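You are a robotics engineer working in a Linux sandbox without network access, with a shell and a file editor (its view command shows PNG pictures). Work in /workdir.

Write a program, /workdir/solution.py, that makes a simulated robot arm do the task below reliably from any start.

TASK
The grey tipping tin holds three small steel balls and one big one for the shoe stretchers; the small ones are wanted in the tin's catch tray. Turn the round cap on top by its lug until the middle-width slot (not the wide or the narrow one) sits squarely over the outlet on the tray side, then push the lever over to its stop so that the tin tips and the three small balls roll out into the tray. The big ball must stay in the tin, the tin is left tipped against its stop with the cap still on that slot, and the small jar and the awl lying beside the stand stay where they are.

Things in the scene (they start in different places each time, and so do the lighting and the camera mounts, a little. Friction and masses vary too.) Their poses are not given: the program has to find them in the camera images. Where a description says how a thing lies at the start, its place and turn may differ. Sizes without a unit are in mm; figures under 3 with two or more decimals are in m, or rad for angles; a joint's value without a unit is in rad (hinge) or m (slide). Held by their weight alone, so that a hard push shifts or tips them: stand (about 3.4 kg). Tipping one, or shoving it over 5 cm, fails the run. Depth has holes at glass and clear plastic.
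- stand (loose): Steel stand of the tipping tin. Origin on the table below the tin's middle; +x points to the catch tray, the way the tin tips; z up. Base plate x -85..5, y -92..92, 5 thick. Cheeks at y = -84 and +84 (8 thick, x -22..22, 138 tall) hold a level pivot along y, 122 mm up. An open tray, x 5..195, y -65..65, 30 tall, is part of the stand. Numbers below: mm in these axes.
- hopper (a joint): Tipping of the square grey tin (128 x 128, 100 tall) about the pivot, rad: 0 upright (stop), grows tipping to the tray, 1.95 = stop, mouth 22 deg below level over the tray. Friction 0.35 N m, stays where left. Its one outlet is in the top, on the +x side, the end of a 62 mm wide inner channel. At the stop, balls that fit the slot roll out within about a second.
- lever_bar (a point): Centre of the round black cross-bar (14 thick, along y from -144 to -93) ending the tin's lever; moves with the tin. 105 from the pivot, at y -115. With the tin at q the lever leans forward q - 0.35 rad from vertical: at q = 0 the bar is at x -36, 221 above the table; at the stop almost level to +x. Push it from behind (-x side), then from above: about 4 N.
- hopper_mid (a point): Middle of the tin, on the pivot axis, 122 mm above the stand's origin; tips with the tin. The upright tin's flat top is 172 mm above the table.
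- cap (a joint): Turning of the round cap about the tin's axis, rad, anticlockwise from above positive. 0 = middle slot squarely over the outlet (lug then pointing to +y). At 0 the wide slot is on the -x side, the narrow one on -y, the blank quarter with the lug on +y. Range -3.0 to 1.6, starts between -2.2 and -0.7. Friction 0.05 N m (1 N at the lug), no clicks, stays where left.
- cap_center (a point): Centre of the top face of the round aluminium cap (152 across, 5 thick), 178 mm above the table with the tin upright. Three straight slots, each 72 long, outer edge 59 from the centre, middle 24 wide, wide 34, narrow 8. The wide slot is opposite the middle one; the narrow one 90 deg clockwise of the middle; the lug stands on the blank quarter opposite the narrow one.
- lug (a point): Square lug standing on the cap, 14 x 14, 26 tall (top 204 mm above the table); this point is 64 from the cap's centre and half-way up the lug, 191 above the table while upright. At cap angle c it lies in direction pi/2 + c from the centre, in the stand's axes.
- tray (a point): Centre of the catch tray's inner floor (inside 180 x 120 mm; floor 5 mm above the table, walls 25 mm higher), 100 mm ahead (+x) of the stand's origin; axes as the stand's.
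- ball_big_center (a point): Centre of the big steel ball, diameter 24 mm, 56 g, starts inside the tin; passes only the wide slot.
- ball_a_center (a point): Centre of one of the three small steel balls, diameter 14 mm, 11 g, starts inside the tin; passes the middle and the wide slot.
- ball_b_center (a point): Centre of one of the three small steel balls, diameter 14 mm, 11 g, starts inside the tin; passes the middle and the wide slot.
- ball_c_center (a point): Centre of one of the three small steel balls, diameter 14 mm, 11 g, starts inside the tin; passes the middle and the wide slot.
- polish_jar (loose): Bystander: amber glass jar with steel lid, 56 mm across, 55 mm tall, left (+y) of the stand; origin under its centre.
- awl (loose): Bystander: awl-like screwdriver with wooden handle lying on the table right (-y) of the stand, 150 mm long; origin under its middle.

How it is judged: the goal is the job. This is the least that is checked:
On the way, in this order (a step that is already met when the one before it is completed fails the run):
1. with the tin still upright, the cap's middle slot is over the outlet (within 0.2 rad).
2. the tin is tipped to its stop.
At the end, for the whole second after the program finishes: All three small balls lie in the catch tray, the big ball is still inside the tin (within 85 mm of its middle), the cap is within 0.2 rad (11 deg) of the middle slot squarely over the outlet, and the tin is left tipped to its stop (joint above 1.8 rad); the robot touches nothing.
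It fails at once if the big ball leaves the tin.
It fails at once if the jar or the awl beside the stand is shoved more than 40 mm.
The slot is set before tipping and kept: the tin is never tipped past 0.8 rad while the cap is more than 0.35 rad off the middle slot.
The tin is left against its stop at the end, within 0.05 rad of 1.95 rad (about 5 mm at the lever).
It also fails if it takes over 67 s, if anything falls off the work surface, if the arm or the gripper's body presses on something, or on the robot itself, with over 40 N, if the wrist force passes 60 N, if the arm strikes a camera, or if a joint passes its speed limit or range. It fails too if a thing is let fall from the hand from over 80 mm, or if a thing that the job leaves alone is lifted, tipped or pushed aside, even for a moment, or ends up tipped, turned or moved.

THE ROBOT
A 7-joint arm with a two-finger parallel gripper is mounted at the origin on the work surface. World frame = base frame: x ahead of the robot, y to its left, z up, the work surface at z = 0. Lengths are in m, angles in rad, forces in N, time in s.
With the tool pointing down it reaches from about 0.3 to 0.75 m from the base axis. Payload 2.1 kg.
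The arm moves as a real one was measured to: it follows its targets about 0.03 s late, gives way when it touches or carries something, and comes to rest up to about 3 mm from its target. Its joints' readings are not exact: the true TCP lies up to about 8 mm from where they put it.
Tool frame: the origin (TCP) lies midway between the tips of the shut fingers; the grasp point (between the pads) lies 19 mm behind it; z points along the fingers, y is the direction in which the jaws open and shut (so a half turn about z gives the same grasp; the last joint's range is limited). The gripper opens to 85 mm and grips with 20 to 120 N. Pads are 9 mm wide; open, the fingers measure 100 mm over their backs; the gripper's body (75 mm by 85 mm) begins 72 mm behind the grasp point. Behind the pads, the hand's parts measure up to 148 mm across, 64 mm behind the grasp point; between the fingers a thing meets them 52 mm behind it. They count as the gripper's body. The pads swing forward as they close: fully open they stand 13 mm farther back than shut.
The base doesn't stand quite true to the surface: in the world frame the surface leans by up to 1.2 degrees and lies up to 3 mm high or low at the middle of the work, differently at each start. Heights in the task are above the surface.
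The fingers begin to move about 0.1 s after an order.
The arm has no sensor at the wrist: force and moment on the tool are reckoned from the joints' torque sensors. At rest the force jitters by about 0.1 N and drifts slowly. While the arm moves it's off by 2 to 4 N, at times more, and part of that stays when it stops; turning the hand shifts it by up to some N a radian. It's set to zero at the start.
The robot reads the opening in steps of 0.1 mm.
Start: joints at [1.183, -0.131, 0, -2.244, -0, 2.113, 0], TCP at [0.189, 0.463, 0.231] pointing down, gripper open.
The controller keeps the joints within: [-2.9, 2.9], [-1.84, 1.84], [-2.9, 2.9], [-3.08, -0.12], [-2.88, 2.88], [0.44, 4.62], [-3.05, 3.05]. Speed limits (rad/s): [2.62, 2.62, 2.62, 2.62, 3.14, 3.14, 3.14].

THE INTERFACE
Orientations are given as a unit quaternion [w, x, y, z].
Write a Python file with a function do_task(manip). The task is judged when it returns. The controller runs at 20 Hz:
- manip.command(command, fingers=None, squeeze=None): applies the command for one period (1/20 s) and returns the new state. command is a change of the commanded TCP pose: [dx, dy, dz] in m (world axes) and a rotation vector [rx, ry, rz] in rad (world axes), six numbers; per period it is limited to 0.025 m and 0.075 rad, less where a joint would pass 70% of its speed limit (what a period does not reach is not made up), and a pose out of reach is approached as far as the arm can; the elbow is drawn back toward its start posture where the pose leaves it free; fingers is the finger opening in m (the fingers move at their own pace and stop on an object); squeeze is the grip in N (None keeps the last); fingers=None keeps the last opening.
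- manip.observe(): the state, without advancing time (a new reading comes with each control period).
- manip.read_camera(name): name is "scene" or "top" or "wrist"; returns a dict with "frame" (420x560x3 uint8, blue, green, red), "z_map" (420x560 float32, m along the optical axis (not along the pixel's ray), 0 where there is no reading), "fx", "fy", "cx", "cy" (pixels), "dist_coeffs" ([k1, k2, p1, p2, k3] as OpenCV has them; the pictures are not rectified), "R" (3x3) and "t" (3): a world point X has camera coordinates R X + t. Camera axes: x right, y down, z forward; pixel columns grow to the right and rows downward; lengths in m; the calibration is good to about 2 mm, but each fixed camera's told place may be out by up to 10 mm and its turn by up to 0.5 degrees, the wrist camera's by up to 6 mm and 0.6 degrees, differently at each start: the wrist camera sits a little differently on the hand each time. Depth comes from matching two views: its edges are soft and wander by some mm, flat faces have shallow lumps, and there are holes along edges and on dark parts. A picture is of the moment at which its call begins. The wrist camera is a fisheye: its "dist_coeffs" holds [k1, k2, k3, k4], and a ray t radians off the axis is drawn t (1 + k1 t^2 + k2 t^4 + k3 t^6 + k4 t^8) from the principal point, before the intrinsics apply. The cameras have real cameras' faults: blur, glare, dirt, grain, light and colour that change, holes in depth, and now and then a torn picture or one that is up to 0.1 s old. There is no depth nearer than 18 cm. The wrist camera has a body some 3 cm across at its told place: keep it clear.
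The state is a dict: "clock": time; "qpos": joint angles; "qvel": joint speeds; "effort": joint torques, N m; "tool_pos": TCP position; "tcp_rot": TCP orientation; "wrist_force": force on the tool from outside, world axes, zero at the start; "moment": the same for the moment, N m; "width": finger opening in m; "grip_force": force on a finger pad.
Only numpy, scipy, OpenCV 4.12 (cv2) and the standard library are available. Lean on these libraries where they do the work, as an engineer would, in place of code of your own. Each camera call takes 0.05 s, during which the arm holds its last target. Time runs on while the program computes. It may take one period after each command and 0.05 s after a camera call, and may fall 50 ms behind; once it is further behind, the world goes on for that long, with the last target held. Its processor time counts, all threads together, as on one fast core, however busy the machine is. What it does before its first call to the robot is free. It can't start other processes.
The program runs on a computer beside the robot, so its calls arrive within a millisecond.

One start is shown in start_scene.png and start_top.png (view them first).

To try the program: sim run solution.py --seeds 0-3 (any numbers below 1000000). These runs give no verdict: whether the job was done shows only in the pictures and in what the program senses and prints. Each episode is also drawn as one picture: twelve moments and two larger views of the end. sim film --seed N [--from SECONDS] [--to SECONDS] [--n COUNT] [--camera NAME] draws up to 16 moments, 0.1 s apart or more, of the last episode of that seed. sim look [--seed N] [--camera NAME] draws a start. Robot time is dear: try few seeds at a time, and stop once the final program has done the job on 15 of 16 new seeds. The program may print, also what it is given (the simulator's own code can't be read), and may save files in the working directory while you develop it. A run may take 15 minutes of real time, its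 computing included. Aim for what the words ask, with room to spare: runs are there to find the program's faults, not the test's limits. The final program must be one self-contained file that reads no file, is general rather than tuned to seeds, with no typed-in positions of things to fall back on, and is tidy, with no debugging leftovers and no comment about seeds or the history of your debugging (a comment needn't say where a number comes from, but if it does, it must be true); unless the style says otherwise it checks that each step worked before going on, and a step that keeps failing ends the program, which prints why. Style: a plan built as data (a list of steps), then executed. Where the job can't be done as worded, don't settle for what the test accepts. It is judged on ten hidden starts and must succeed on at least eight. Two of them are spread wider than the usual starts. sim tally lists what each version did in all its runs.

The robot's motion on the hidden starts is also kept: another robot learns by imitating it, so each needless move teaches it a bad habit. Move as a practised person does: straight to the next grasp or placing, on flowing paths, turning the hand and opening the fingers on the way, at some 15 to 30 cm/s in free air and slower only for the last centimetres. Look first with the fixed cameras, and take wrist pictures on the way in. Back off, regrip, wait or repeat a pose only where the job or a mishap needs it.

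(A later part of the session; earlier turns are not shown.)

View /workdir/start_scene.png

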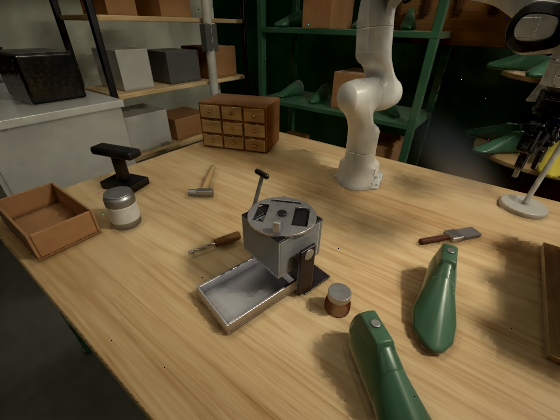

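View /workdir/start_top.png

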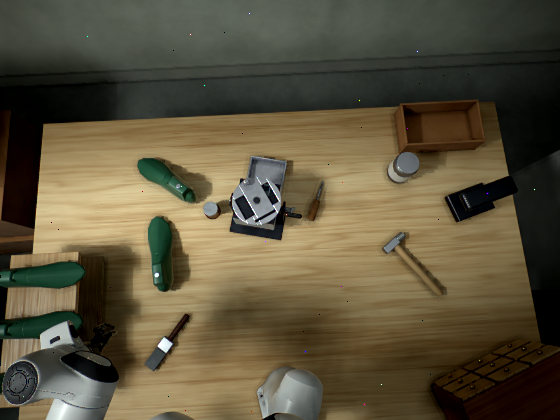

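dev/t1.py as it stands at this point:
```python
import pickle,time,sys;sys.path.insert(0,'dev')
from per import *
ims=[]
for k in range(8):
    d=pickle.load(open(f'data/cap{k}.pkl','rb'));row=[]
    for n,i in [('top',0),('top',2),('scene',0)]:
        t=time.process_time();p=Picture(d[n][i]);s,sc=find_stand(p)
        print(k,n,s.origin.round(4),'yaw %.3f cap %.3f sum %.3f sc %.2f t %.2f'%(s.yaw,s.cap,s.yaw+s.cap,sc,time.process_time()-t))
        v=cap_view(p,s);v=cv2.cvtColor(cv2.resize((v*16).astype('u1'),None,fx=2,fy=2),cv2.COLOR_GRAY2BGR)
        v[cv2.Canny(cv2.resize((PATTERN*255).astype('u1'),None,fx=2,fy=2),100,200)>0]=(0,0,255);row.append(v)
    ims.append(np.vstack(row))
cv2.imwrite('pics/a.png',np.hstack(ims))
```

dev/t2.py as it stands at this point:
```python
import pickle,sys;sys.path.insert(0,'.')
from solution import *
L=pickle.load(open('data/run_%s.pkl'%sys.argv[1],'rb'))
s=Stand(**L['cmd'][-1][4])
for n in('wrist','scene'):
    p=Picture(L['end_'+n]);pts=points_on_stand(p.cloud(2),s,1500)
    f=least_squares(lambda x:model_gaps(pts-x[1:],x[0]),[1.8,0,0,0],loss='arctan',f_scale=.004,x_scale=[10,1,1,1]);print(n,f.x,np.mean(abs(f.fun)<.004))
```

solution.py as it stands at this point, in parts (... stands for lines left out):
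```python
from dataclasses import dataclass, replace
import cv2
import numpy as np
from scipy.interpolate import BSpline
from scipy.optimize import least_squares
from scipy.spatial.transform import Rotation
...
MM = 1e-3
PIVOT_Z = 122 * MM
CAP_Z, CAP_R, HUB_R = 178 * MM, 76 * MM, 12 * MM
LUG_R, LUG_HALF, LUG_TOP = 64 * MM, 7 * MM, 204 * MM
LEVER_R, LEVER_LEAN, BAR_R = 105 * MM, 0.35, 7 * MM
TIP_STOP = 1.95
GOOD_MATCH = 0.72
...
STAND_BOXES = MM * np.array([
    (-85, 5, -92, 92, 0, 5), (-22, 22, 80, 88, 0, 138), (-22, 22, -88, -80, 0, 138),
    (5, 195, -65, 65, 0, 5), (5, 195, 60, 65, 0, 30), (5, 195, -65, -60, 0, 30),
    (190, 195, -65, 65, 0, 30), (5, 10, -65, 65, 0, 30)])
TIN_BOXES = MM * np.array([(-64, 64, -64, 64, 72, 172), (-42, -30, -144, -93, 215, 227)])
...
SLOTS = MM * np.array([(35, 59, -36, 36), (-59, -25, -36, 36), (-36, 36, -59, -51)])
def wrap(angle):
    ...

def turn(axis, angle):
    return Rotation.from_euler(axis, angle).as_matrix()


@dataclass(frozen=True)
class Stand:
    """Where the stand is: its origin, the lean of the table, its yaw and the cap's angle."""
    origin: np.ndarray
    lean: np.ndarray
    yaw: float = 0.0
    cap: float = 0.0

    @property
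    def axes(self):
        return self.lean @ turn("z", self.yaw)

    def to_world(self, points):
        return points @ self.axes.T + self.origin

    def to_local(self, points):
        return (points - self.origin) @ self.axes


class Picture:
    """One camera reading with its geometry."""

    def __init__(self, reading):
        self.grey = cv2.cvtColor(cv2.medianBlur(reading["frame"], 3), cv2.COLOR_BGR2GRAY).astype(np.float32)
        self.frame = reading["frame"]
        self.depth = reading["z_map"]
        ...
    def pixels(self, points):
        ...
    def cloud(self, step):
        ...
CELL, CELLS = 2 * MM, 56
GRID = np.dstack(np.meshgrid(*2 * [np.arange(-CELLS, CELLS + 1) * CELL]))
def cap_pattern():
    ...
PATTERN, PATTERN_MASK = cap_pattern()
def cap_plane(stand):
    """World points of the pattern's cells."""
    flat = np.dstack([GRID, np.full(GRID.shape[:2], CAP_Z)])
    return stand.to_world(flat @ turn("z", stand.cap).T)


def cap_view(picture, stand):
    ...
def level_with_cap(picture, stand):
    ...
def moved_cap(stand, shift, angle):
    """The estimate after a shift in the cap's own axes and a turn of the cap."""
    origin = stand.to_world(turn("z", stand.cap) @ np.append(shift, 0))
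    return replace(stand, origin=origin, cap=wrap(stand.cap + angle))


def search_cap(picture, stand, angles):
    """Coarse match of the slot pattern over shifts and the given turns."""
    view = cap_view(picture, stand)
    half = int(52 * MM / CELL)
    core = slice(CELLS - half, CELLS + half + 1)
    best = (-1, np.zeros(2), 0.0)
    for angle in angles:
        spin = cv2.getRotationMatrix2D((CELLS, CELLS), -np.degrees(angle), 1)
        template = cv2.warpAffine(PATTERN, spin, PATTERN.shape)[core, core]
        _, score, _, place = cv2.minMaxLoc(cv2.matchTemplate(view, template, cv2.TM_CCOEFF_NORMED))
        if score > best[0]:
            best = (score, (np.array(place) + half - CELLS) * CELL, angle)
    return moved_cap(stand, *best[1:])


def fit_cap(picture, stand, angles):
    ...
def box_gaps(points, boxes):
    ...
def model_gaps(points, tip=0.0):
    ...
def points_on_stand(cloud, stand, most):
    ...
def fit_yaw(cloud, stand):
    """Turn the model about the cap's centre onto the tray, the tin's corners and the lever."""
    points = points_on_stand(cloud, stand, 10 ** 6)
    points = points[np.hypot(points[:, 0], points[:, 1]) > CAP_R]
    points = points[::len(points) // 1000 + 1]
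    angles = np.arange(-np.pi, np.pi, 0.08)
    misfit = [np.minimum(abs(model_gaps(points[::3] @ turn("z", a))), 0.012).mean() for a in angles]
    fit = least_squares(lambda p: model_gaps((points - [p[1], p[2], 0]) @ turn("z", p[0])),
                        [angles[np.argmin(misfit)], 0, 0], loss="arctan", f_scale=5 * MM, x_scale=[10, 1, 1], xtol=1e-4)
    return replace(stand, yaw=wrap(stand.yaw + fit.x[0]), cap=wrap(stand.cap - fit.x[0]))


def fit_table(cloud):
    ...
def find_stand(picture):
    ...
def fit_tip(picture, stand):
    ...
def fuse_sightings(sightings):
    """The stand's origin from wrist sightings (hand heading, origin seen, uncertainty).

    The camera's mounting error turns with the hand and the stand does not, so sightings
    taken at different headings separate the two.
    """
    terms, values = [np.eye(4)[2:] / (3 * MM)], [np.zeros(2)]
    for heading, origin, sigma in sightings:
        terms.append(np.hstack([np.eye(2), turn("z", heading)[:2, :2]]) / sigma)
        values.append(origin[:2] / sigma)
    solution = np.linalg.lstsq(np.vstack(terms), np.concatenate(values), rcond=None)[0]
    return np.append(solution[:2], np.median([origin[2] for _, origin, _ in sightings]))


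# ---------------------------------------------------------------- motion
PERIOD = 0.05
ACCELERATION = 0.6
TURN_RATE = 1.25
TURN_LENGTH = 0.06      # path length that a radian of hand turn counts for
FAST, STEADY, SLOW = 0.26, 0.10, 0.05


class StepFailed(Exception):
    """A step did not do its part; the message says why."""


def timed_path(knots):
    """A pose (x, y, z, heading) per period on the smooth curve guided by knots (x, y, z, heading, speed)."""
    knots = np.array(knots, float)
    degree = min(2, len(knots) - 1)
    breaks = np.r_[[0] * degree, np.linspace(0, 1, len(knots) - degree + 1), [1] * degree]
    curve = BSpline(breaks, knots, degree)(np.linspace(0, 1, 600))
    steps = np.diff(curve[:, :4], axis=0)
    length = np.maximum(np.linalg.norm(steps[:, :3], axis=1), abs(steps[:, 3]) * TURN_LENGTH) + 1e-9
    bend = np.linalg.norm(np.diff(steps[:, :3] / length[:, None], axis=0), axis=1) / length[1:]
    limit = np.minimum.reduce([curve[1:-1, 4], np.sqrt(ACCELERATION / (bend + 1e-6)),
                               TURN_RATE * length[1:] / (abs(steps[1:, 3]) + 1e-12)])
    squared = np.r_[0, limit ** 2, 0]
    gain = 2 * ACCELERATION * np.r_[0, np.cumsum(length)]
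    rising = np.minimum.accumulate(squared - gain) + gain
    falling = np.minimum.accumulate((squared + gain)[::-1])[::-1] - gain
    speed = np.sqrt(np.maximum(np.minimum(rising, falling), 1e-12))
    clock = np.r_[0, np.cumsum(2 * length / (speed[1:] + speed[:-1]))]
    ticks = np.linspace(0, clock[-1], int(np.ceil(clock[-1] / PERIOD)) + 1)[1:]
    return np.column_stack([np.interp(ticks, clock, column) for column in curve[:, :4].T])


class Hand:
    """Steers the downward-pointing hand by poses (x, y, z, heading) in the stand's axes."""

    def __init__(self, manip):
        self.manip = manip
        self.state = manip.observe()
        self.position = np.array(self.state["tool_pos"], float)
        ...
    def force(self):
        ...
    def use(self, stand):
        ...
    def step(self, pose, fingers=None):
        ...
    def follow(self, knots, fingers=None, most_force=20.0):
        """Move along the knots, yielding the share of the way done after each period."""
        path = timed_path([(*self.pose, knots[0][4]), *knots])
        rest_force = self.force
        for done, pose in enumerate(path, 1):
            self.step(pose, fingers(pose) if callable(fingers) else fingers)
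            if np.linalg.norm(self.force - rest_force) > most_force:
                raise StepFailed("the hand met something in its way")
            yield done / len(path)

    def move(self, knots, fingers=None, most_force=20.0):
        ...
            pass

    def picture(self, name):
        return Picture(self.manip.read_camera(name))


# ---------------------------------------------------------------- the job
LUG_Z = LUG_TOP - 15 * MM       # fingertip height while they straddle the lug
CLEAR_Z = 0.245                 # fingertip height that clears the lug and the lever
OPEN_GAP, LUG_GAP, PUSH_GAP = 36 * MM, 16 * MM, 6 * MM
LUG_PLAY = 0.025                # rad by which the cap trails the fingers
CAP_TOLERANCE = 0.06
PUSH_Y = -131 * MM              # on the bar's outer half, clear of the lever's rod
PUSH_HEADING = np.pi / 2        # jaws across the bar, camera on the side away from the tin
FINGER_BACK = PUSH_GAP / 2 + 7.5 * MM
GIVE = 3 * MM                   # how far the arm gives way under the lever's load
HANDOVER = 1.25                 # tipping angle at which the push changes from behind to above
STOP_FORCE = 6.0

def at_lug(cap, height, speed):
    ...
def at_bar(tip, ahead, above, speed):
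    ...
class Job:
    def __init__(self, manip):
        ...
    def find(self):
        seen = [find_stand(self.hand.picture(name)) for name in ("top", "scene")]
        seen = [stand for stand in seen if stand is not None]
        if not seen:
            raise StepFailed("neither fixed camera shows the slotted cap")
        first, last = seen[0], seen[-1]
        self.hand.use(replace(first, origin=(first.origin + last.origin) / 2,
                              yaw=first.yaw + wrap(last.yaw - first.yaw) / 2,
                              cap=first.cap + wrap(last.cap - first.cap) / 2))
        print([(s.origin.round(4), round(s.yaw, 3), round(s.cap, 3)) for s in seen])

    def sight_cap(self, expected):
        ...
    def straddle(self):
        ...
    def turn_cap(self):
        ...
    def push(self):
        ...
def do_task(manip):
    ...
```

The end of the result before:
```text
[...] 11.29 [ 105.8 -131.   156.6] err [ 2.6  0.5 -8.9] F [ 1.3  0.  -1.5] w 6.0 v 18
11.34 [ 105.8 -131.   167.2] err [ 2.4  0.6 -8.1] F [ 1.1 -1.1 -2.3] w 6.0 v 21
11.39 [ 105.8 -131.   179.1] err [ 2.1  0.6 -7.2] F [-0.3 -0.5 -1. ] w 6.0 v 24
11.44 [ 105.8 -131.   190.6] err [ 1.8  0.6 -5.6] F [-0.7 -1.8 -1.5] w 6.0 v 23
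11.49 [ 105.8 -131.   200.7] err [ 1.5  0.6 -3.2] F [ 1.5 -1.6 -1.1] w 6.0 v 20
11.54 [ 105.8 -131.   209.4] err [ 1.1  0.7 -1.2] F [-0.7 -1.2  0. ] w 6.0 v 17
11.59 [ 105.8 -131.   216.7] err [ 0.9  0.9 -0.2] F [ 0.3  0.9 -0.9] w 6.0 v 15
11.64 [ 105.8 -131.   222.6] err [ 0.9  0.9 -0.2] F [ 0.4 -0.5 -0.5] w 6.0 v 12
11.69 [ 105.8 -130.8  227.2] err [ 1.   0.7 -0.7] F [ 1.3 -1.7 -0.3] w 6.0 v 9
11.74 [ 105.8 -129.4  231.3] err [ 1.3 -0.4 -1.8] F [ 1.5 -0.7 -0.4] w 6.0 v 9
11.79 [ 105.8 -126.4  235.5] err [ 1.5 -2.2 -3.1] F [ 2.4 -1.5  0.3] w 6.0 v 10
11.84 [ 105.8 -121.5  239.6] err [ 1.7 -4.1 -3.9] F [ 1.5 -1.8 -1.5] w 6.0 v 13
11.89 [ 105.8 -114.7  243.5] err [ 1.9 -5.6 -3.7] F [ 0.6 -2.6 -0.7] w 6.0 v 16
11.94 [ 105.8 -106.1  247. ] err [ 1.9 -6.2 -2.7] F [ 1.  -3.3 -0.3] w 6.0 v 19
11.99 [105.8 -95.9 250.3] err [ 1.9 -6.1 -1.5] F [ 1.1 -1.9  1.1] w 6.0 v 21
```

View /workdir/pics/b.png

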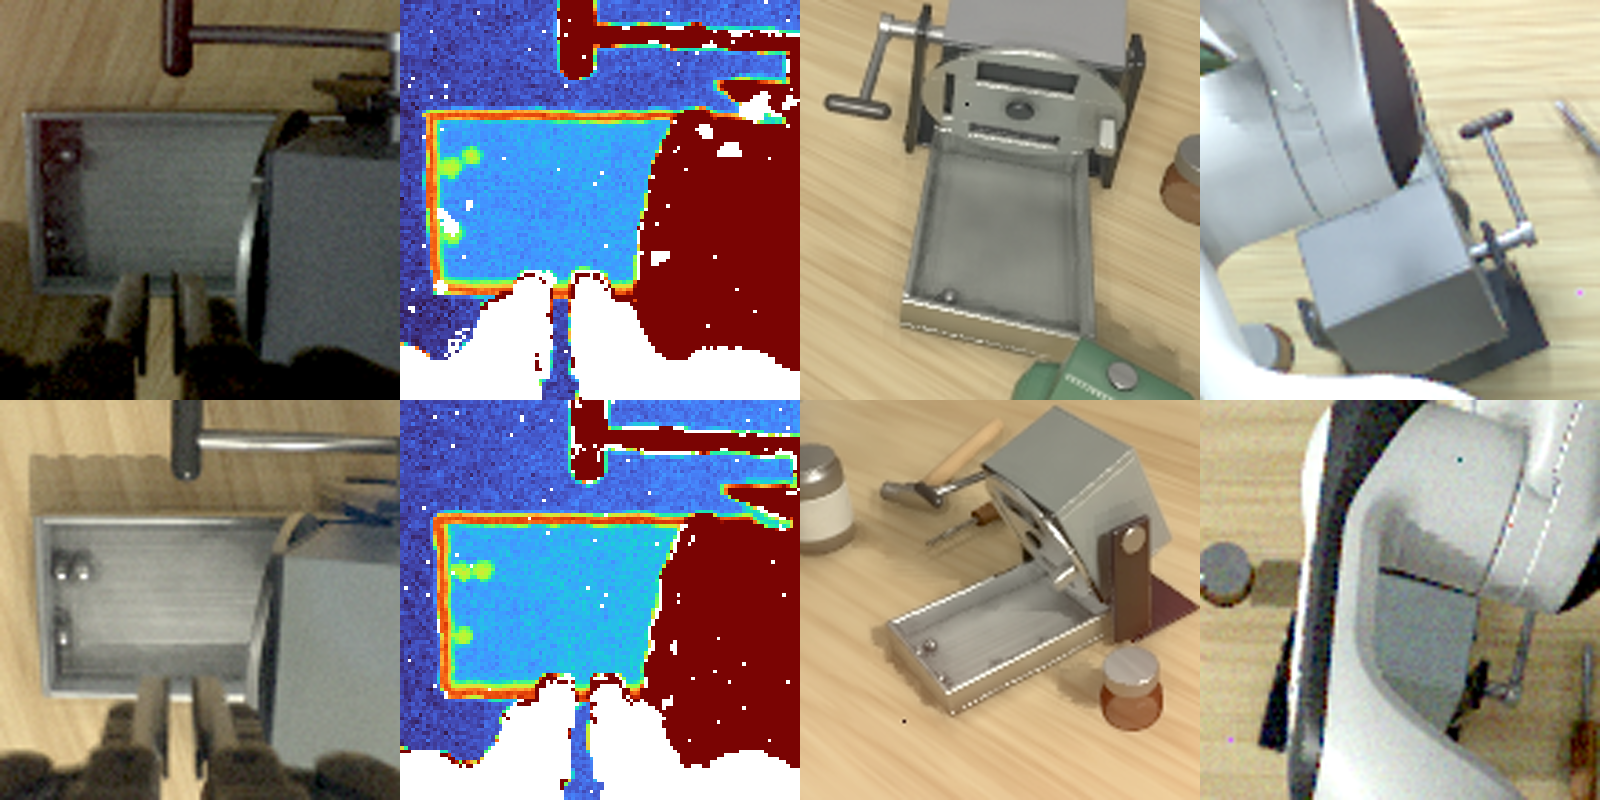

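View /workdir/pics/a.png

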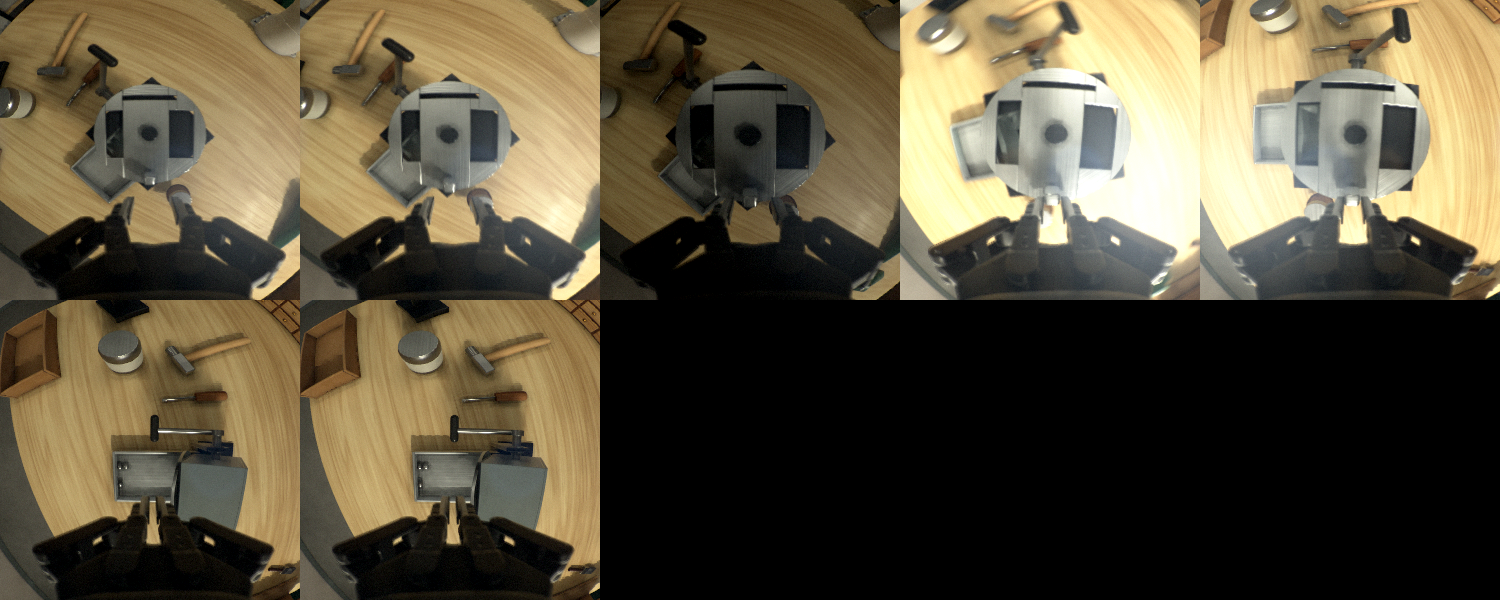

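```bash
cd /workdir; cat > solution.py <<'E'
"""Set the tipping tin's cap on its middle slot and tip the small balls into the catch tray.

The fixed cameras find the stand and the wrist camera refines it on the way in. The fingers
straddle the lug loosely and carry it round, then push the lever's bar from behind and from
above until the stop is felt. The job is the list PLAN at the end of the file.
Lengths are in m and angles in rad.
"""
from dataclasses import dataclass, replace
from typing import Callable

import cv2
import numpy as np
from scipy.interpolate import BSpline
from scipy.optimize import least_squares
from scipy.spatial.distance import cdist
from scipy.spatial.transform import Rotation

cv2.setNumThreads(1)

# ---------------------------------------------------------------- the tin and its stand
MM = 1e-3
PIVOT_Z = 122 * MM
CAP_Z, CAP_R, HUB_R = 178 * MM, 76 * MM, 12 * MM
LUG_R, LUG_TOP = 64 * MM, 204 * MM
LEVER_R, LEVER_LEAN, BAR_R = 105 * MM, 0.35, 7 * MM
TIP_STOP = 1.95
SMALL_BALLS, BALL_R = 3, 7 * MM
# Boxes as (x0, x1, y0, y1, z0, z1) in the stand's axes, the tin upright.
STAND_BOXES = MM * np.array([
    (-85, 5, -92, 92, 0, 5), (-22, 22, 80, 88, 0, 138), (-22, 22, -88, -80, 0, 138),
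    (5, 195, -65, 65, 0, 5), (5, 195, 60, 65, 0, 30), (5, 195, -65, -60, 0, 30),
    (190, 195, -65, 65, 0, 30), (5, 10, -65, 65, 0, 30)])
TIN_BOXES = MM * np.array([(-64, 64, -64, 64, 72, 172), (-42, -30, -144, -93, 215, 227)])
# Slots as (x0, x1, y0, y1) in the cap's axes: middle, wide, narrow.
SLOTS = MM * np.array([(35, 59, -36, 36), (-59, -25, -36, 36), (-36, 36, -59, -51)])


def wrap(angle):
    return (angle + np.pi) % (2 * np.pi) - np.pi


def turn(axis, angle):
    return Rotation.from_euler(axis, angle).as_matrix()


@dataclass(frozen=True)
class Stand:
    """Where the stand is: its origin, the lean of the table, its yaw and the cap's angle."""
    origin: np.ndarray
    lean: np.ndarray
    yaw: float = 0.0
    cap: float = 0.0

    @property
    def axes(self):
        return self.lean @ turn("z", self.yaw)

    def to_world(self, points):
        return points @ self.axes.T + self.origin

    def to_local(self, points):
        return (points - self.origin) @ self.axes


class Picture:
    """One camera reading with its geometry."""

    def __init__(self, reading):
        self.grey = cv2.medianBlur(cv2.cvtColor(reading["frame"], cv2.COLOR_BGR2GRAY), 3).astype(np.float32)
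        self.depth = reading["z_map"]
        self.R, self.t = np.asarray(reading["R"]), np.asarray(reading["t"])
        self.K = np.array([[reading["fx"], 0, reading["cx"]], [0, reading["fy"], reading["cy"]], [0, 0, 1]])
        self.dist = np.asarray(reading["dist_coeffs"], float)
        self.lens = cv2.fisheye if len(self.dist) == 4 else cv2
        self.eye = -self.R.T @ self.t

    def pixels(self, points):
        local = (points @ self.R.T + self.t).reshape(-1, 1, 3)
        uv = self.lens.projectPoints(local, np.zeros(3), np.zeros(3), self.K, self.dist)[0]
        return uv.reshape(points.shape[:-1] + (2,)).astype(np.float32)

    def cloud(self):
        """The world point of every pixel, NaN where there is no depth."""
        v, u = np.indices(self.depth.shape)
        uv = np.stack([u, v], -1).reshape(-1, 1, 2).astype(float)
        rays = self.lens.undistortPoints(uv, self.K, self.dist).reshape(u.shape + (2,))
        z = np.where(self.depth > 0, self.depth, np.nan)[..., None]
        return (np.dstack([rays * z, z]) - self.t) @ self.R


# ---------------------------------------------------------------- seeing the cap
CELL, CELLS = 2 * MM, 56        # the cap's plane is sampled in cells, this many each way from the centre
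GRID = np.dstack(np.meshgrid(*2 * [np.arange(-CELLS, CELLS + 1) * CELL]))
FACE = (np.linalg.norm(GRID, axis=2) < CAP_R - 5 * MM) & (GRID[..., 1] < LUG_R - 16 * MM)
GOOD_MATCH = 0.65


def cap_pattern():
    """The cap from above: 1 for bright metal, 0 for a slot or the hub."""
    x, y = GRID[..., 0], GRID[..., 1]
    gaps = [np.maximum.reduce([x0 - x, x - x1, y0 - y, y - y1]) for x0, x1, y0, y1 in SLOTS]
    gap = np.minimum.reduce(gaps + [np.hypot(x, y) - HUB_R])
    return cv2.GaussianBlur(np.clip(0.5 + gap / CELL, 0, 1).astype(np.float32), (0, 0), 0.7)


PATTERN = cap_pattern()


def detail(image):
    """The cap's face without the broad shading that glare and shadows give it."""
    weight = FACE.astype(np.float32)
    shading = cv2.GaussianBlur(image * weight, (0, 0), 5) / (cv2.GaussianBlur(weight, (0, 0), 5) + 1e-6)
    return (image - shading) * weight


def cap_plane(stand):
    """World points of the pattern's cells."""
    flat = np.dstack([GRID, np.full(GRID.shape[:2], CAP_Z)])
    return stand.to_world(flat @ turn("z", stand.cap).T)


def cap_view(picture, stand):
    return np.sqrt(cv2.remap(picture.grey, picture.pixels(cap_plane(stand)), None, cv2.INTER_LINEAR))


def level_with_cap(picture, stand):
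    """Slide the estimate along the line of sight until the cap lies at its measured depth."""
    points = cap_plane(stand)[FACE & (PATTERN > 0.95)][::4]
    measured = cv2.remap(picture.depth, picture.pixels(points)[None], None, cv2.INTER_NEAREST)[0]
    ratio = measured / (points @ picture.R[2] + picture.t[2])
    ratio = ratio[abs(ratio - 1) < 0.15]
    if len(ratio) < len(points) / 4:
        return stand
    sight = stand.to_world(np.array([0, 0, CAP_Z])) - picture.eye
    return replace(stand, origin=stand.origin + (np.median(ratio) - 1) * sight)


def moved_cap(stand, shift, angle):
    """The estimate after a shift in the cap's own axes and a turn of the cap."""
    origin = stand.to_world(turn("z", stand.cap) @ np.append(shift, 0))
    return replace(stand, origin=origin, cap=stand.cap + angle)


def search_cap(picture, stand, angles):
    """Coarse match of the slot pattern over shifts and the given turns."""
    view = cap_view(picture, stand)
    half = int(52 * MM / CELL)
    core = slice(CELLS - half, CELLS + half + 1)
    best = (-1, np.zeros(2), 0.0)
    for angle in angles:
        spin = cv2.getRotationMatrix2D((CELLS, CELLS), -np.degrees(angle), 1)
        template = cv2.warpAffine(PATTERN, spin, PATTERN.shape)[core, core]
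        _, score, _, place = cv2.minMaxLoc(cv2.matchTemplate(view, template, cv2.TM_CCOEFF_NORMED))
        if score > best[0]:
            best = (score, (np.array(place) + half - CELLS) * CELL, angle)
    return moved_cap(stand, *best[1:])


def fit_cap(picture, stand, angles):
    """The cap's centre and angle from one picture: the new estimate and the correlation reached."""
    stand = level_with_cap(picture, search_cap(picture, level_with_cap(picture, stand), angles))
    try:
        score, warp = cv2.findTransformECC(
            detail(cap_view(picture, stand)), detail(PATTERN), np.eye(2, 3, dtype=np.float32),
            cv2.MOTION_EUCLIDEAN, (cv2.TERM_CRITERIA_COUNT | cv2.TERM_CRITERIA_EPS, 15, 1e-4),
            FACE.astype(np.uint8), 3)
    except cv2.error:
        return stand, 0.0
    warp = cv2.invertAffineTransform(warp)
    shift = (warp @ [CELLS, CELLS, 1] - CELLS) * CELL
    return moved_cap(stand, shift, np.arctan2(warp[1, 0], warp[0, 0])), score


def fuse_sightings(sightings):
    """The stand's origin from wrist sightings (hand heading, origin seen, uncertainty).

    The camera's mounting error turns with the hand and the stand does not, so sightings
    taken at different headings tell the two apart.
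    """
    terms, values = [np.eye(4)[2:] / (3 * MM)], [np.zeros(2)]
    for heading, origin, sigma in sightings:
        terms.append(np.hstack([np.eye(2), turn("z", heading)[:2, :2]]) / sigma)
        values.append(origin[:2] / sigma)
    solution = np.linalg.lstsq(np.vstack(terms), np.concatenate(values), rcond=None)[0]
    return np.append(solution[:2], np.median([origin[2] for _, origin, _ in sightings]))


# ---------------------------------------------------------------- seeing the stand
def box_gaps(points, boxes):
    out = np.maximum(boxes[:, None, 0::2] - points, points - boxes[:, None, 1::2])
    return (np.linalg.norm(np.maximum(out, 0), axis=2) + np.minimum(out.max(2), 0)).min(0)


def model_gaps(points, tip=0.0):
    """Signed distance of points (stand's axes) from the stand and its tin at a tipping angle."""
    pivot = np.array([0, 0, PIVOT_Z])
    in_tin = (points - pivot) @ turn("y", tip) + pivot
    cap = np.maximum(np.hypot(in_tin[:, 0], in_tin[:, 1]) - CAP_R, abs(in_tin[:, 2] - CAP_Z + 3 * MM) - 3 * MM)
    return np.minimum.reduce([box_gaps(points, STAND_BOXES), box_gaps(in_tin, TIN_BOXES), cap])


def points_on_stand(cloud, stand, least_radius=0.0):
    """About a thousand points above the table in a ring round the stand's origin, in its axes."""
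    points = stand.to_local(cloud.reshape(-1, 3))
    radius, height = np.hypot(points[:, 0], points[:, 1]), points[:, 2]
    points = points[(radius > least_radius) & (radius < 0.22) & (height > 0.012) & (height < 0.235)]
    if len(points) < 50:
        raise StepFailed("the depth picture does not show the stand")
    return points[::len(points) // 1200 + 1]


def fit_table(cloud):
    """The table as a frame under the robot's base."""
    points = cloud[::3, ::3].reshape(-1, 3)
    points = points[(abs(points[:, 2]) < 0.04) & (np.hypot(points[:, 0], points[:, 1]) < 0.9)]
    terms = np.column_stack([points[:, :2], np.ones(len(points))])
    a, b, height = least_squares(lambda p: terms @ p - points[:, 2], np.zeros(3),
                                 loss="cauchy", f_scale=3 * MM).x
    return Stand(np.array([0, 0, height]), Rotation.from_rotvec([b, -a, 0]).as_matrix())


def fit_yaw(cloud, stand):
    """Turn the model about the cap's centre onto the tray, the tin's corners and the lever."""
    points = points_on_stand(cloud, stand, CAP_R)
    angles = np.arange(-np.pi, np.pi, 0.08)
    misfit = [np.minimum(abs(model_gaps(points[::3] @ turn("z", a))), 0.012).mean() for a in angles]
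    yaw = least_squares(lambda p: model_gaps((points - [p[1], p[2], 0]) @ turn("z", p[0])),
                        [angles[np.argmin(misfit)], 0, 0],
                        loss="arctan", f_scale=5 * MM, x_scale=[10, 1, 1], xtol=1e-4).x[0]
    return replace(stand, yaw=wrap(stand.yaw + yaw), cap=wrap(stand.cap - yaw))


def find_stand(picture):
    """The stand in a fixed camera, or None: of the tops at the cap's height, the one with the slots."""
    cloud = picture.cloud()
    table = fit_table(cloud)
    local = table.to_local(cloud)
    tops = (abs(local[..., 2] - CAP_Z) < 0.015) & (np.hypot(local[..., 0], local[..., 1]) < 0.9)
    count, labels, stats, _ = cv2.connectedComponentsWithStats(tops.astype(np.uint8))
    best, best_score = None, GOOD_MATCH
    for label in range(1, count):
        if stats[label, cv2.CC_STAT_AREA] > 600:
            middle = table.to_world(np.median(local[labels == label], axis=0) * [1, 1, 0])
            stand, score = fit_cap(picture, replace(table, origin=middle), np.arange(-np.pi, np.pi, 0.1))
            if score > best_score:
                best, best_score = stand, score
    return best and fit_yaw(cloud, best)


def fit_tip(cloud, stand):
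    """The stand as this depth picture has it, and the tin's tipping angle."""
    points = points_on_stand(cloud, stand)
    tips = np.arange(0, TIP_STOP + 0.1, 0.15)
    misfit = [np.minimum(abs(model_gaps(points[::3], tip)), 0.02).mean() for tip in tips]
    x = [tips[np.argmin(misfit)], 0, 0, 0, 0]
    for scale in (10 * MM, 4 * MM):
        x = least_squares(lambda p: model_gaps((points - p[2:]) @ turn("z", p[1]), p[0]), x, loss="arctan",
                          f_scale=scale, x_scale=[10, 10, 1, 1, 1], xtol=1e-3, max_nfev=12).x
    return replace(stand, origin=stand.to_world(x[2:]), yaw=stand.yaw + x[1]), x[0]


def count_balls(cloud, stand):
    """The number of ball-sized bumps on the tray's floor."""
    points = stand.to_local(cloud.reshape(-1, 3))
    x, y, z = points.T
    points = points[(x > 0.01) & (x < 0.186) & (abs(y) < 0.056) & (z < 0.026)]
    if len(points) < 100:
        return 0
    raised = points[points[:, 2] > np.median(points[:, 2]) + 6.5 * MM, :2]
    count = 0
    while len(raised):
        gaps = cdist(raised, raised)
        support = (gaps < 0.8 * BALL_R).sum(axis=1)
        if support.max() < 6:
            break
        raised = raised[gaps[support.argmax()] > 1.3 * BALL_R]
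        count += 1
    return count


# ---------------------------------------------------------------- moving the hand
PERIOD = 0.05
FAST, STEADY, SLOW = 0.26, 0.10, 0.05
ACCELERATION = 0.6
TURN_RATE = 1.25
TURN_LENGTH = 0.06              # path length that a radian of hand turn counts for
SQUEEZE = 20
MOST_FORCE = 20.0
WRIST_RISE, WRIST_SETBACK = 0.27, 0.088     # the wrist from the fingertips, hand pointing down
SHOULDER_Z, EASY_REACH = 0.333, 0.685


class StepFailed(Exception):
    """A step did not do its part; the message says why."""


def timed_path(knots):
    """A pose (x, y, z, heading) per period on the smooth curve guided by knots (x, y, z, heading, speed)."""
    knots = np.array(knots, float)
    degree = min(2, len(knots) - 1)
    breaks = np.r_[[0] * degree, np.linspace(0, 1, len(knots) - degree + 1), [1] * degree]
    curve = BSpline(breaks, knots, degree)(np.linspace(0, 1, 600))
    steps = np.diff(curve[:, :4], axis=0)
    length = np.maximum(np.linalg.norm(steps[:, :3], axis=1), abs(steps[:, 3]) * TURN_LENGTH) + 1e-9
    bend = np.linalg.norm(np.diff(steps[:, :3] / length[:, None], axis=0), axis=1) / length[1:]
    limit = np.minimum.reduce([curve[1:-1, 4], np.sqrt(ACCELERATION / (bend + 1e-6)),
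                               TURN_RATE * length[1:] / (abs(steps[1:, 3]) + 1e-12)])
    squared = np.r_[0, limit ** 2, 0]
    gain = 2 * ACCELERATION * np.r_[0, np.cumsum(length)]
    rising = np.minimum.accumulate(squared - gain) + gain
    falling = np.minimum.accumulate((squared + gain)[::-1])[::-1] - gain
    speed = np.sqrt(np.maximum(np.minimum(rising, falling), 1e-12))
    clock = np.r_[0, np.cumsum(2 * length / (speed[1:] + speed[:-1]))]
    ticks = np.linspace(0, clock[-1], int(np.ceil(clock[-1] / PERIOD)) + 1)[1:]
    return np.column_stack([np.interp(ticks, clock, column) for column in curve[:, :4].T])


class Hand:
    """Steers the downward-pointing hand by poses (x, y, z, heading) in the stand's axes."""

    def __init__(self, manip):
        self.manip = manip
        self.state = manip.observe()
        self.stand = self.pose = None
        self.position = self.rotation = None        # as last commanded
        self.shift = self.twist = None              # changes of estimate not yet blended into the motion

    @property
    def force(self):
        return np.asarray(self.state["wrist_force"]) @ self.stand.axes

    @property
    def place(self):
        """Where the fingertips are read to be, in the stand's axes."""
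        return self.stand.to_local(np.asarray(self.state["tool_pos"]))

    def target(self, pose):
        """World position and rotation of a pose; beyond easy reach the fingers lean outward."""
        position = self.stand.to_world(pose[:3])
        reach = np.hypot(np.hypot(*position[:2]) - WRIST_SETBACK, position[2] + WRIST_RISE - SHOULDER_Z)
        lean = np.clip((reach - EASY_REACH) / WRIST_RISE, 0, 0.45)
        axes = self.stand.axes @ turn("y", -lean) @ turn("z", pose[3]) @ turn("x", np.pi)
        return position, Rotation.from_matrix(axes)

    def start_from_rest(self, stand):
        """Take the hand's present place as the start of moves about this stand."""
        self.stand, self.state = stand, self.manip.observe()
        self.position = np.array(self.state["tool_pos"], float)
        self.rotation = Rotation.from_quat(self.state["tcp_rot"], scalar_first=True)
        x_axis = self.rotation.as_matrix()[:, 0] @ stand.axes
        self.pose = np.append(self.place, np.arctan2(x_axis[1], x_axis[0]))
        self.shift = np.zeros(3)
        self.twist = (self.rotation * self.target(self.pose)[1].inv()).as_rotvec()

    def refine(self, stand):
        """Steer by a better estimate of the stand's origin, without a jump in the motion."""
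        self.shift += self.stand.origin - stand.origin
        self.stand = stand

    def step(self, pose, fingers=None):
        self.shift -= np.clip(0.25 * self.shift, -2.5 * MM, 2.5 * MM)
        self.twist *= 0.85
        position, rotation = self.target(pose)
        position, rotation = position + self.shift, Rotation.from_rotvec(self.twist) * rotation
        change = np.r_[position - self.position, (rotation * self.rotation.inv()).as_rotvec()]
        self.state = self.manip.command(change, fingers=fingers, squeeze=SQUEEZE)
        self.position, self.rotation, self.pose = position, rotation, np.array(pose)

    def hold(self, seconds):
        for _ in range(round(seconds / PERIOD)):
            self.step(self.pose)

    def follow(self, knots, fingers=lambda pose: None):
        """Move along the knots, yielding the share of the way done after each period."""
        path = timed_path([(*self.pose, knots[0][4]), *knots])
        most_force = MOST_FORCE + np.linalg.norm(self.force)
        for done, pose in enumerate(path, 1):
            self.step(pose, fingers(pose))
            if np.linalg.norm(self.force) > most_force:
                raise StepFailed("the hand met something in its way")
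            yield done / len(path)

    def move(self, knots):
        for _ in self.follow(knots):
            pass

    def picture(self, name):
        return Picture(self.manip.read_camera(name))


# ---------------------------------------------------------------- the steps
LUG_Z = LUG_TOP - 15 * MM       # fingertip height while they straddle the lug
CLEAR_Z = 0.245                 # fingertip height that clears the lug and the lever
HOVER_Z = 0.275
OPEN_GAP, LUG_GAP, PUSH_GAP = 36 * MM, 16 * MM, 6 * MM
LUG_PLAY = 0.03                 # angle by which the cap trails the fingers
CAP_TOLERANCE = 0.06
PUSH_Y = -131 * MM              # on the bar's outer half, clear of the lever's rod
PUSH_HEADING = np.pi / 2        # jaws across the bar, camera on the side away from the tin
GIVE = 3 * MM                   # how far the arm gives way under the lever's load
BEHIND = GIVE - BAR_R - PUSH_GAP / 2 - 7.5 * MM     # fingertips from the bar, a finger's back against it
HANDOVER = 1.25                 # tipping angle at which the push changes from behind to above
STOP_FORCE = 6.0                # rise over the lever's own load that marks the stop
TIP_TOLERANCE = 0.04


def at_lug(cap, height, speed):
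    """A knot over the lug, jaws along its path, with the cap at the given angle."""
    bearing = np.pi / 2 + cap
    return LUG_R * np.cos(bearing), LUG_R * np.sin(bearing), height, bearing, speed


def at_bar(tip, ahead, above, speed):
    """A knot at an offset from the lever's bar with the tin at the given tipping angle."""
    lean = tip - LEVER_LEAN
    return LEVER_R * np.sin(lean) + ahead, PUSH_Y, PIVOT_Z + LEVER_R * np.cos(lean) + above, PUSH_HEADING, speed


def push_from_behind(start):
    """Knots that push the bar with a finger's back and then slip up over it.

    The finger rises and sinks a little more than the bar, so that friction helps the lever
    along; sliding the other way would jam it and drag the stand.
    """
    knots = [at_bar(start, BEHIND - 35 * MM, -14 * MM, FAST), at_bar(start, BEHIND - 12 * MM, -14 * MM, SLOW)]
    for tip in np.linspace(start, HANDOVER, 13):
        overlap = np.interp(tip, [0, LEVER_LEAN, HANDOVER], [14 * MM, 11.5 * MM, 16 * MM])
        knots.append(at_bar(tip, BEHIND, -overlap, np.interp(tip - start, [0, 0.3], [SLOW, STEADY])))
    return knots + [at_bar(HANDOVER, BEHIND - 7 * MM, -12 * MM, STEADY),
                    at_bar(HANDOVER, BEHIND - 9 * MM, 22 * MM, STEADY),
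                    at_bar(HANDOVER, -8 * MM, 20 * MM, STEADY)]


def push_from_above(start):
    """Knots that press the bar down with the fingertips, ending beyond the stop."""
    knots = [at_bar(tip, np.interp(tip, [HANDOVER, TIP_STOP], [-3 * MM, 0]), BAR_R - GIVE,
                    np.interp(tip, [1.6, TIP_STOP], [0.08, 0.04])) for tip in np.linspace(start, TIP_STOP, 8)]
    return knots + [at_bar(TIP_STOP, 0, BAR_R - GIVE - 18 * MM, 0.03)]


class Job:
    """The actions and checks that the plan is made of, and what they have found out."""

    def __init__(self, manip):
        self.hand = Hand(manip)
        self.views = []             # the stand as each fixed camera has it
        self.sightings = []         # wrist sightings of the cap
        self.tip = 0.0
        self.stop_felt = False
        self.balls = 0

    def sight_cap(self, expected, sigma):
        """Refine the stand and the cap's angle by a wrist picture; False if the cap is not in it."""
        hand = self.hand
        seen, score = fit_cap(hand.picture("wrist"), replace(hand.stand, cap=expected), (-0.2, -0.1, 0, 0.1))
        if score < GOOD_MATCH:
            return False
        self.sightings.append((hand.pose[3] + seen.yaw, seen.origin, sigma))
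        hand.refine(replace(seen, origin=fuse_sightings(self.sightings)))
        return True

    def sight_cap_at_rest(self):
        if not any(self.sight_cap(self.hand.pose[3] - np.pi / 2, 0.5 * MM) for _ in range(3)):
            raise StepFailed("the wrist camera does not show the cap")

    def lug_between_fingers(self):
        hand = self.hand
        miss = hand.place - at_lug(hand.stand.cap, LUG_Z, 0)[:3]
        return np.hypot(*miss[:2]) < 10 * MM and abs(miss[2]) < 5 * MM

    def rise(self):
        """Knots straight up to the clear height, if the hand is below it."""
        x, y, z, heading = self.hand.pose
        return [(x, y, (z + CLEAR_Z) / 2, heading, STEADY), (x, y, CLEAR_Z, heading, FAST)] if z < 0.225 else []

    def look(self):
        views = [find_stand(self.hand.picture(name)) for name in ("top", "scene")]
        self.views = [view for view in views if view]

    def check_found(self):
        if not self.views:
            raise StepFailed("neither fixed camera shows the slotted cap")
        first, last = self.views[0], self.views[-1]
        yaw_gap, cap_gap = wrap(last.yaw - first.yaw), wrap(last.cap - first.cap)
        if np.linalg.norm(last.origin - first.origin) > 0.05 or max(abs(yaw_gap), abs(cap_gap)) > 0.1:
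            last, yaw_gap, cap_gap = first, 0, 0        # the view from the top is the surer one
        self.hand.start_from_rest(replace(first, origin=(first.origin + last.origin) / 2,
                                          yaw=first.yaw + yaw_gap / 2, cap=first.cap + cap_gap / 2))

    def straddle_lug(self):
        hand, cap = self.hand, self.hand.stand.cap
        over = at_lug(cap, HOVER_Z, FAST)
        halfway = (*(hand.pose[:2] + over[:2]) / 2, HOVER_Z, (hand.pose[3] + over[3]) / 2, FAST)
        lead_in = self.rise() if np.hypot(*hand.pose[:2]) < 0.15 else [halfway]
        descent = [over, at_lug(cap, 0.23, STEADY), at_lug(cap, 0.21, SLOW), at_lug(cap, LUG_Z, SLOW)]
        looks = [(0.255, 3 * MM), (0.232, 1 * MM)]      # height and uncertainty of the pictures on the way down
        height = hand.pose[2]
        for _ in hand.follow(lead_in + descent, lambda pose: OPEN_GAP):
            if looks and hand.pose[2] < min(height, looks[0][0]):
                self.sight_cap(cap, looks.pop(0)[1])
                if not looks and not self.sightings:
                    raise StepFailed("the wrist camera does not show the cap")
            height = hand.pose[2]
        hand.step(hand.pose, LUG_GAP)

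    def check_straddled(self):
        self.sight_cap_at_rest()
        if not self.lug_between_fingers():
            raise StepFailed("the lug is not between the fingers")

    def turn_cap(self):
        hand = self.hand
        if not self.lug_between_fingers():
            self.straddle_lug()
            self.check_straddled()
        start, cap = hand.pose[3] - np.pi / 2, hand.stand.cap
        far = abs(cap) > 0.3
        goal = -np.sign(cap) * LUG_PLAY if far else start - cap - (cap > 0) * 2 * LUG_PLAY
        arc = [at_lug(angle, LUG_Z, STEADY) for angle in np.linspace(start, goal, 20)[1:]]
        look_due = far
        for done in hand.follow(arc, lambda pose: LUG_GAP):
            if look_due and done > 0.6:
                look_due = False
                self.sight_cap(hand.pose[3] - np.pi / 2, 0.5 * MM)
        hand.step(hand.pose)

    def check_slot_set(self):
        for _ in range(2):
            self.sight_cap_at_rest()
            if abs(self.hand.stand.cap) < CAP_TOLERANCE:
                return
        raise StepFailed(f"the cap stands {self.hand.stand.cap:+.2f} rad off the middle slot")

    def push_lever(self):
        hand = self.hand
        if self.tip < HANDOVER - 0.2:
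            beside = at_bar(self.tip, BEHIND - 30 * MM, 0, FAST)[0], -0.06, CLEAR_Z, PUSH_HEADING, FAST
            knots = self.rise() + [beside] + push_from_behind(self.tip) + push_from_above(HANDOVER)
        else:
            start = min(self.tip, TIP_STOP - 0.1)
            x = at_bar(start, -5 * MM, 0, 0)[0]
            knots = [(x, PUSH_Y, CLEAR_Z, PUSH_HEADING, FAST), at_bar(start, -5 * MM, 25 * MM, STEADY)]
            knots += push_from_above(start)
        try:
            self.stop_felt = self.press_to_stop(knots)
        except StepFailed:
            self.stop_felt = False
            hand.move([(*hand.pose[:3] - [12 * MM, 0, 0], hand.pose[3], SLOW)])
        x, y, _, heading = hand.pose
        height = 0.235 if x > 0.09 else HOVER_Z
        hand.move([(x, y, height, heading, FAST), (LEVER_R, -0.025, height, heading, FAST)])

    def press_to_stop(self, knots):
        """Follow the knots until the load rises near the lever's stop; False if it never does."""
        hand, loads = self.hand, []
        for _ in hand.follow(knots, lambda pose: OPEN_GAP if pose[1] > 0.04 else PUSH_GAP):
            if hand.pose[2] < PIVOT_Z + 40 * MM:
                loads.append(hand.force[2])
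            if hand.pose[2] < PIVOT_Z + 13 * MM and loads[-1] > np.median(loads[:8]) + STOP_FORCE:
                return True
        return False

    def sight_tray(self):
        """Measure the tipping angle and count the balls by a wrist picture; returns the stand as seen."""
        cloud = self.hand.picture("wrist").cloud()
        seen, self.tip = fit_tip(cloud, self.hand.stand)
        self.balls = count_balls(cloud, seen)
        return seen

    def check_tipped(self):
        for _ in range(3):
            seen = self.sight_tray()
            if self.tip > TIP_STOP - TIP_TOLERANCE / (1 if self.stop_felt else 4):
                return
        camera_error = self.sightings[-1][1] - fuse_sightings(self.sightings)
        self.tip = max(self.tip, 0.0)
        self.hand.start_from_rest(replace(seen, origin=seen.origin - camera_error))
        raise StepFailed(f"the tin stands at {self.tip:.2f} rad, short of its stop")

    def wait_for_balls(self):
        if self.balls < SMALL_BALLS:
            self.hand.hold(0.5)
            self.sight_tray()

    def check_balls(self):
        if self.balls < SMALL_BALLS:
            raise StepFailed(f"only {self.balls} of the {SMALL_BALLS} small balls show in the tray")


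# ---------------------------------------------------------------- the plan
@dataclass(frozen=True)
class Step:
    name: str
    act: Callable
    check: Callable
    tries: int = 3


PLAN = [
    Step("find the stand", Job.look, Job.check_found),
    Step("straddle the lug", Job.straddle_lug, Job.check_straddled),
    Step("turn the middle slot over the outlet", Job.turn_cap, Job.check_slot_set, tries=4),
    Step("push the lever to its stop", Job.push_lever, Job.check_tipped),
    Step("see the balls into the tray", Job.wait_for_balls, Job.check_balls, tries=6),
]


def carry_out(step, job):
    """Act and check until the step has worked or its tries are used up."""
    for attempt in range(1, step.tries + 1):
        try:
            step.act(job)
            step.check(job)
            return True
        except StepFailed as reason:
            print(f"{step.name}, try {attempt} of {step.tries}: {reason}")
    return False


def do_task(manip):
    job = Job(manip)
    for step in PLAN:
        if not carry_out(step, job):
            print(f"Stopped: could not {step.name}.")
            return
    print(f"Done: cap {job.hand.stand.cap:+.3f} rad off the middle slot, tin at {job.tip:.3f} rad, "
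          f"{job.balls} balls in the tray.")
E
cat > dev/t3.py <<'E'
import pickle,sys,time,glob;sys.path.insert(0,'.')
from solution import *
import solution
fc=solution.fit_cap
def w(*a):
    r=fc(*a);print('%.2f'%r[1],end=' ');return r
solution.fit_cap=w
for k in range(8):
    d=pickle.load(open(f'data/cap{k}.pkl','rb'))
    for n in('top','scene'):
        t=time.process_time();s=find_stand(Picture(d[n][1]));print(n,s.origin.round(4),'%.3f %.3f t%.2f'%(s.yaw,s.cap,time.process_time()-t),end=' | ')
    print()
for name in sys.argv[1:]:
    L=pickle.load(open('data/run_%s.pkl'%name,'rb'))
    for n,st,r,sd in L['pics']:
        if n!='wrist':continue
        s=Stand(**sd);t=time.process_time()
        if st['clock']<8:
            x=Rotation.from_quat(st['tcp_rot'],scalar_first=True).as_matrix()[:,0]
            s2,sc=fc(Picture(r),replace(s,cap=np.arctan2(x[1],x[0])-s.yaw-np.pi/2),(-.2,-.1,0,.1));print(s2.origin.round(4),round(s2.cap,3),round(sc,2),round(time.process_time()-t,3))
        else:
            c=Picture(r).cloud();s2,q=fit_tip(c,s);print(q,count_balls(c,s2),round(time.process_time()-t,3))
# reach
def fk(q):
    dh=[(0,.333,0),(0,0,-np.pi/2),(0,.316,np.pi/2),(.0825,0,np.pi/2),(-.0825,.384,-np.pi/2),(0,0,np.pi/2),(.088,0,np.pi/2)];T=np.eye(4)
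    for (a,d,al),t in zip(dh,q):
        A=np.eye(4);A[:3,:3]=turn('x',al);A[0,3]=a;B=np.eye(4);B[:3,:3]=turn('z',t);B[2,3]=d;T=T@A@B
    return T
print(fk(L['s0']['qpos'])[:3,3]-L['s0']['tool_pos'])
E
OMP_NUM_THREADS=1 python3 dev/t3.py 2559 8846
```

```text
0.93 0.30 0.48 top [ 0.5249 -0.1051  0.0039] -0.237 -0.749 t0.17 | 0.79 scene [ 0.5122 -0.1014 -0.0109] -0.235 -0.748 t0.09 | 
0.94 0.40 0.25 top [ 0.6135 -0.0796  0.0041] 0.106 -1.772 t0.18 | 0.82 scene [ 0.6154 -0.0701 -0.0035] 0.109 -1.765 t0.10 | 
0.92 0.50 0.27 top [0.5005 0.0516 0.0054] -0.292 -0.909 t0.14 | 0.79 scene [0.4891 0.049  0.0107] -0.294 -0.909 t0.10 | 
0.94 0.39 0.36 0.23 top [ 0.4601  0.2007 -0.0043] 0.370 -2.008 t0.16 | 0.81 scene [ 0.4691  0.1847 -0.0066] 0.368 -2.000 t0.09 | 
0.92 0.00 0.33 top [ 0.6142 -0.042   0.0041] -0.029 -2.129 t0.13 | 0.86 scene [ 0.6225 -0.0397  0.0013] -0.034 -2.138 t0.09 | 
0.97 0.00 0.20 top [0.5412 0.1818 0.0013] -0.094 -1.627 t0.14 | 0.95 scene [0.5431 0.1793 0.0042] -0.098 -1.611 t0.08 | 
0.95 0.53 top [ 0.5298  0.1269 -0.004 ] -0.259 -0.736 t0.11 | 0.81 scene [0.5344 0.1272 0.0094] -0.242 -0.737 t0.09 | 
0.95 0.39 top [0.5552 0.1847 0.0081] -0.132 -0.711 t0.13 | 0.85 scene [0.555  0.1917 0.0067] -0.145 -0.706 t0.09 | 
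[ 0.4689  0.1783 -0.0033] -2.013 0.94 0.009
[ 0.4688  0.1782 -0.0033] -2.013 0.95 0.006
[ 0.4689  0.1786 -0.0033] -2.015 0.93 0.006
[ 0.4696  0.1842 -0.0038] -0.752 0.93 0.007
[ 0.4675  0.1867 -0.0038] 0.007 0.96 0.006
1.9595311610719965 3 0.064
1.9590634263059619 3 0.067
[ 0.5165 -0.1062 -0.0057] -0.757 0.94 0.008
[ 0.5167 -0.1064 -0.0059] -0.758 0.94 0.006
[ 0.517  -0.1068 -0.0064] -0.759 0.93 0.011
[ 0.514  -0.1057 -0.0067] -0.272 0.93 0.006
[ 0.5123 -0.1055 -0.0068] -0.026 0.9 0.006
1.969011830587206 3 0.062
1.9695319812773406 4 0.068
[1.18566348e-04 3.40965606e-04 2.98425782e-01]
```

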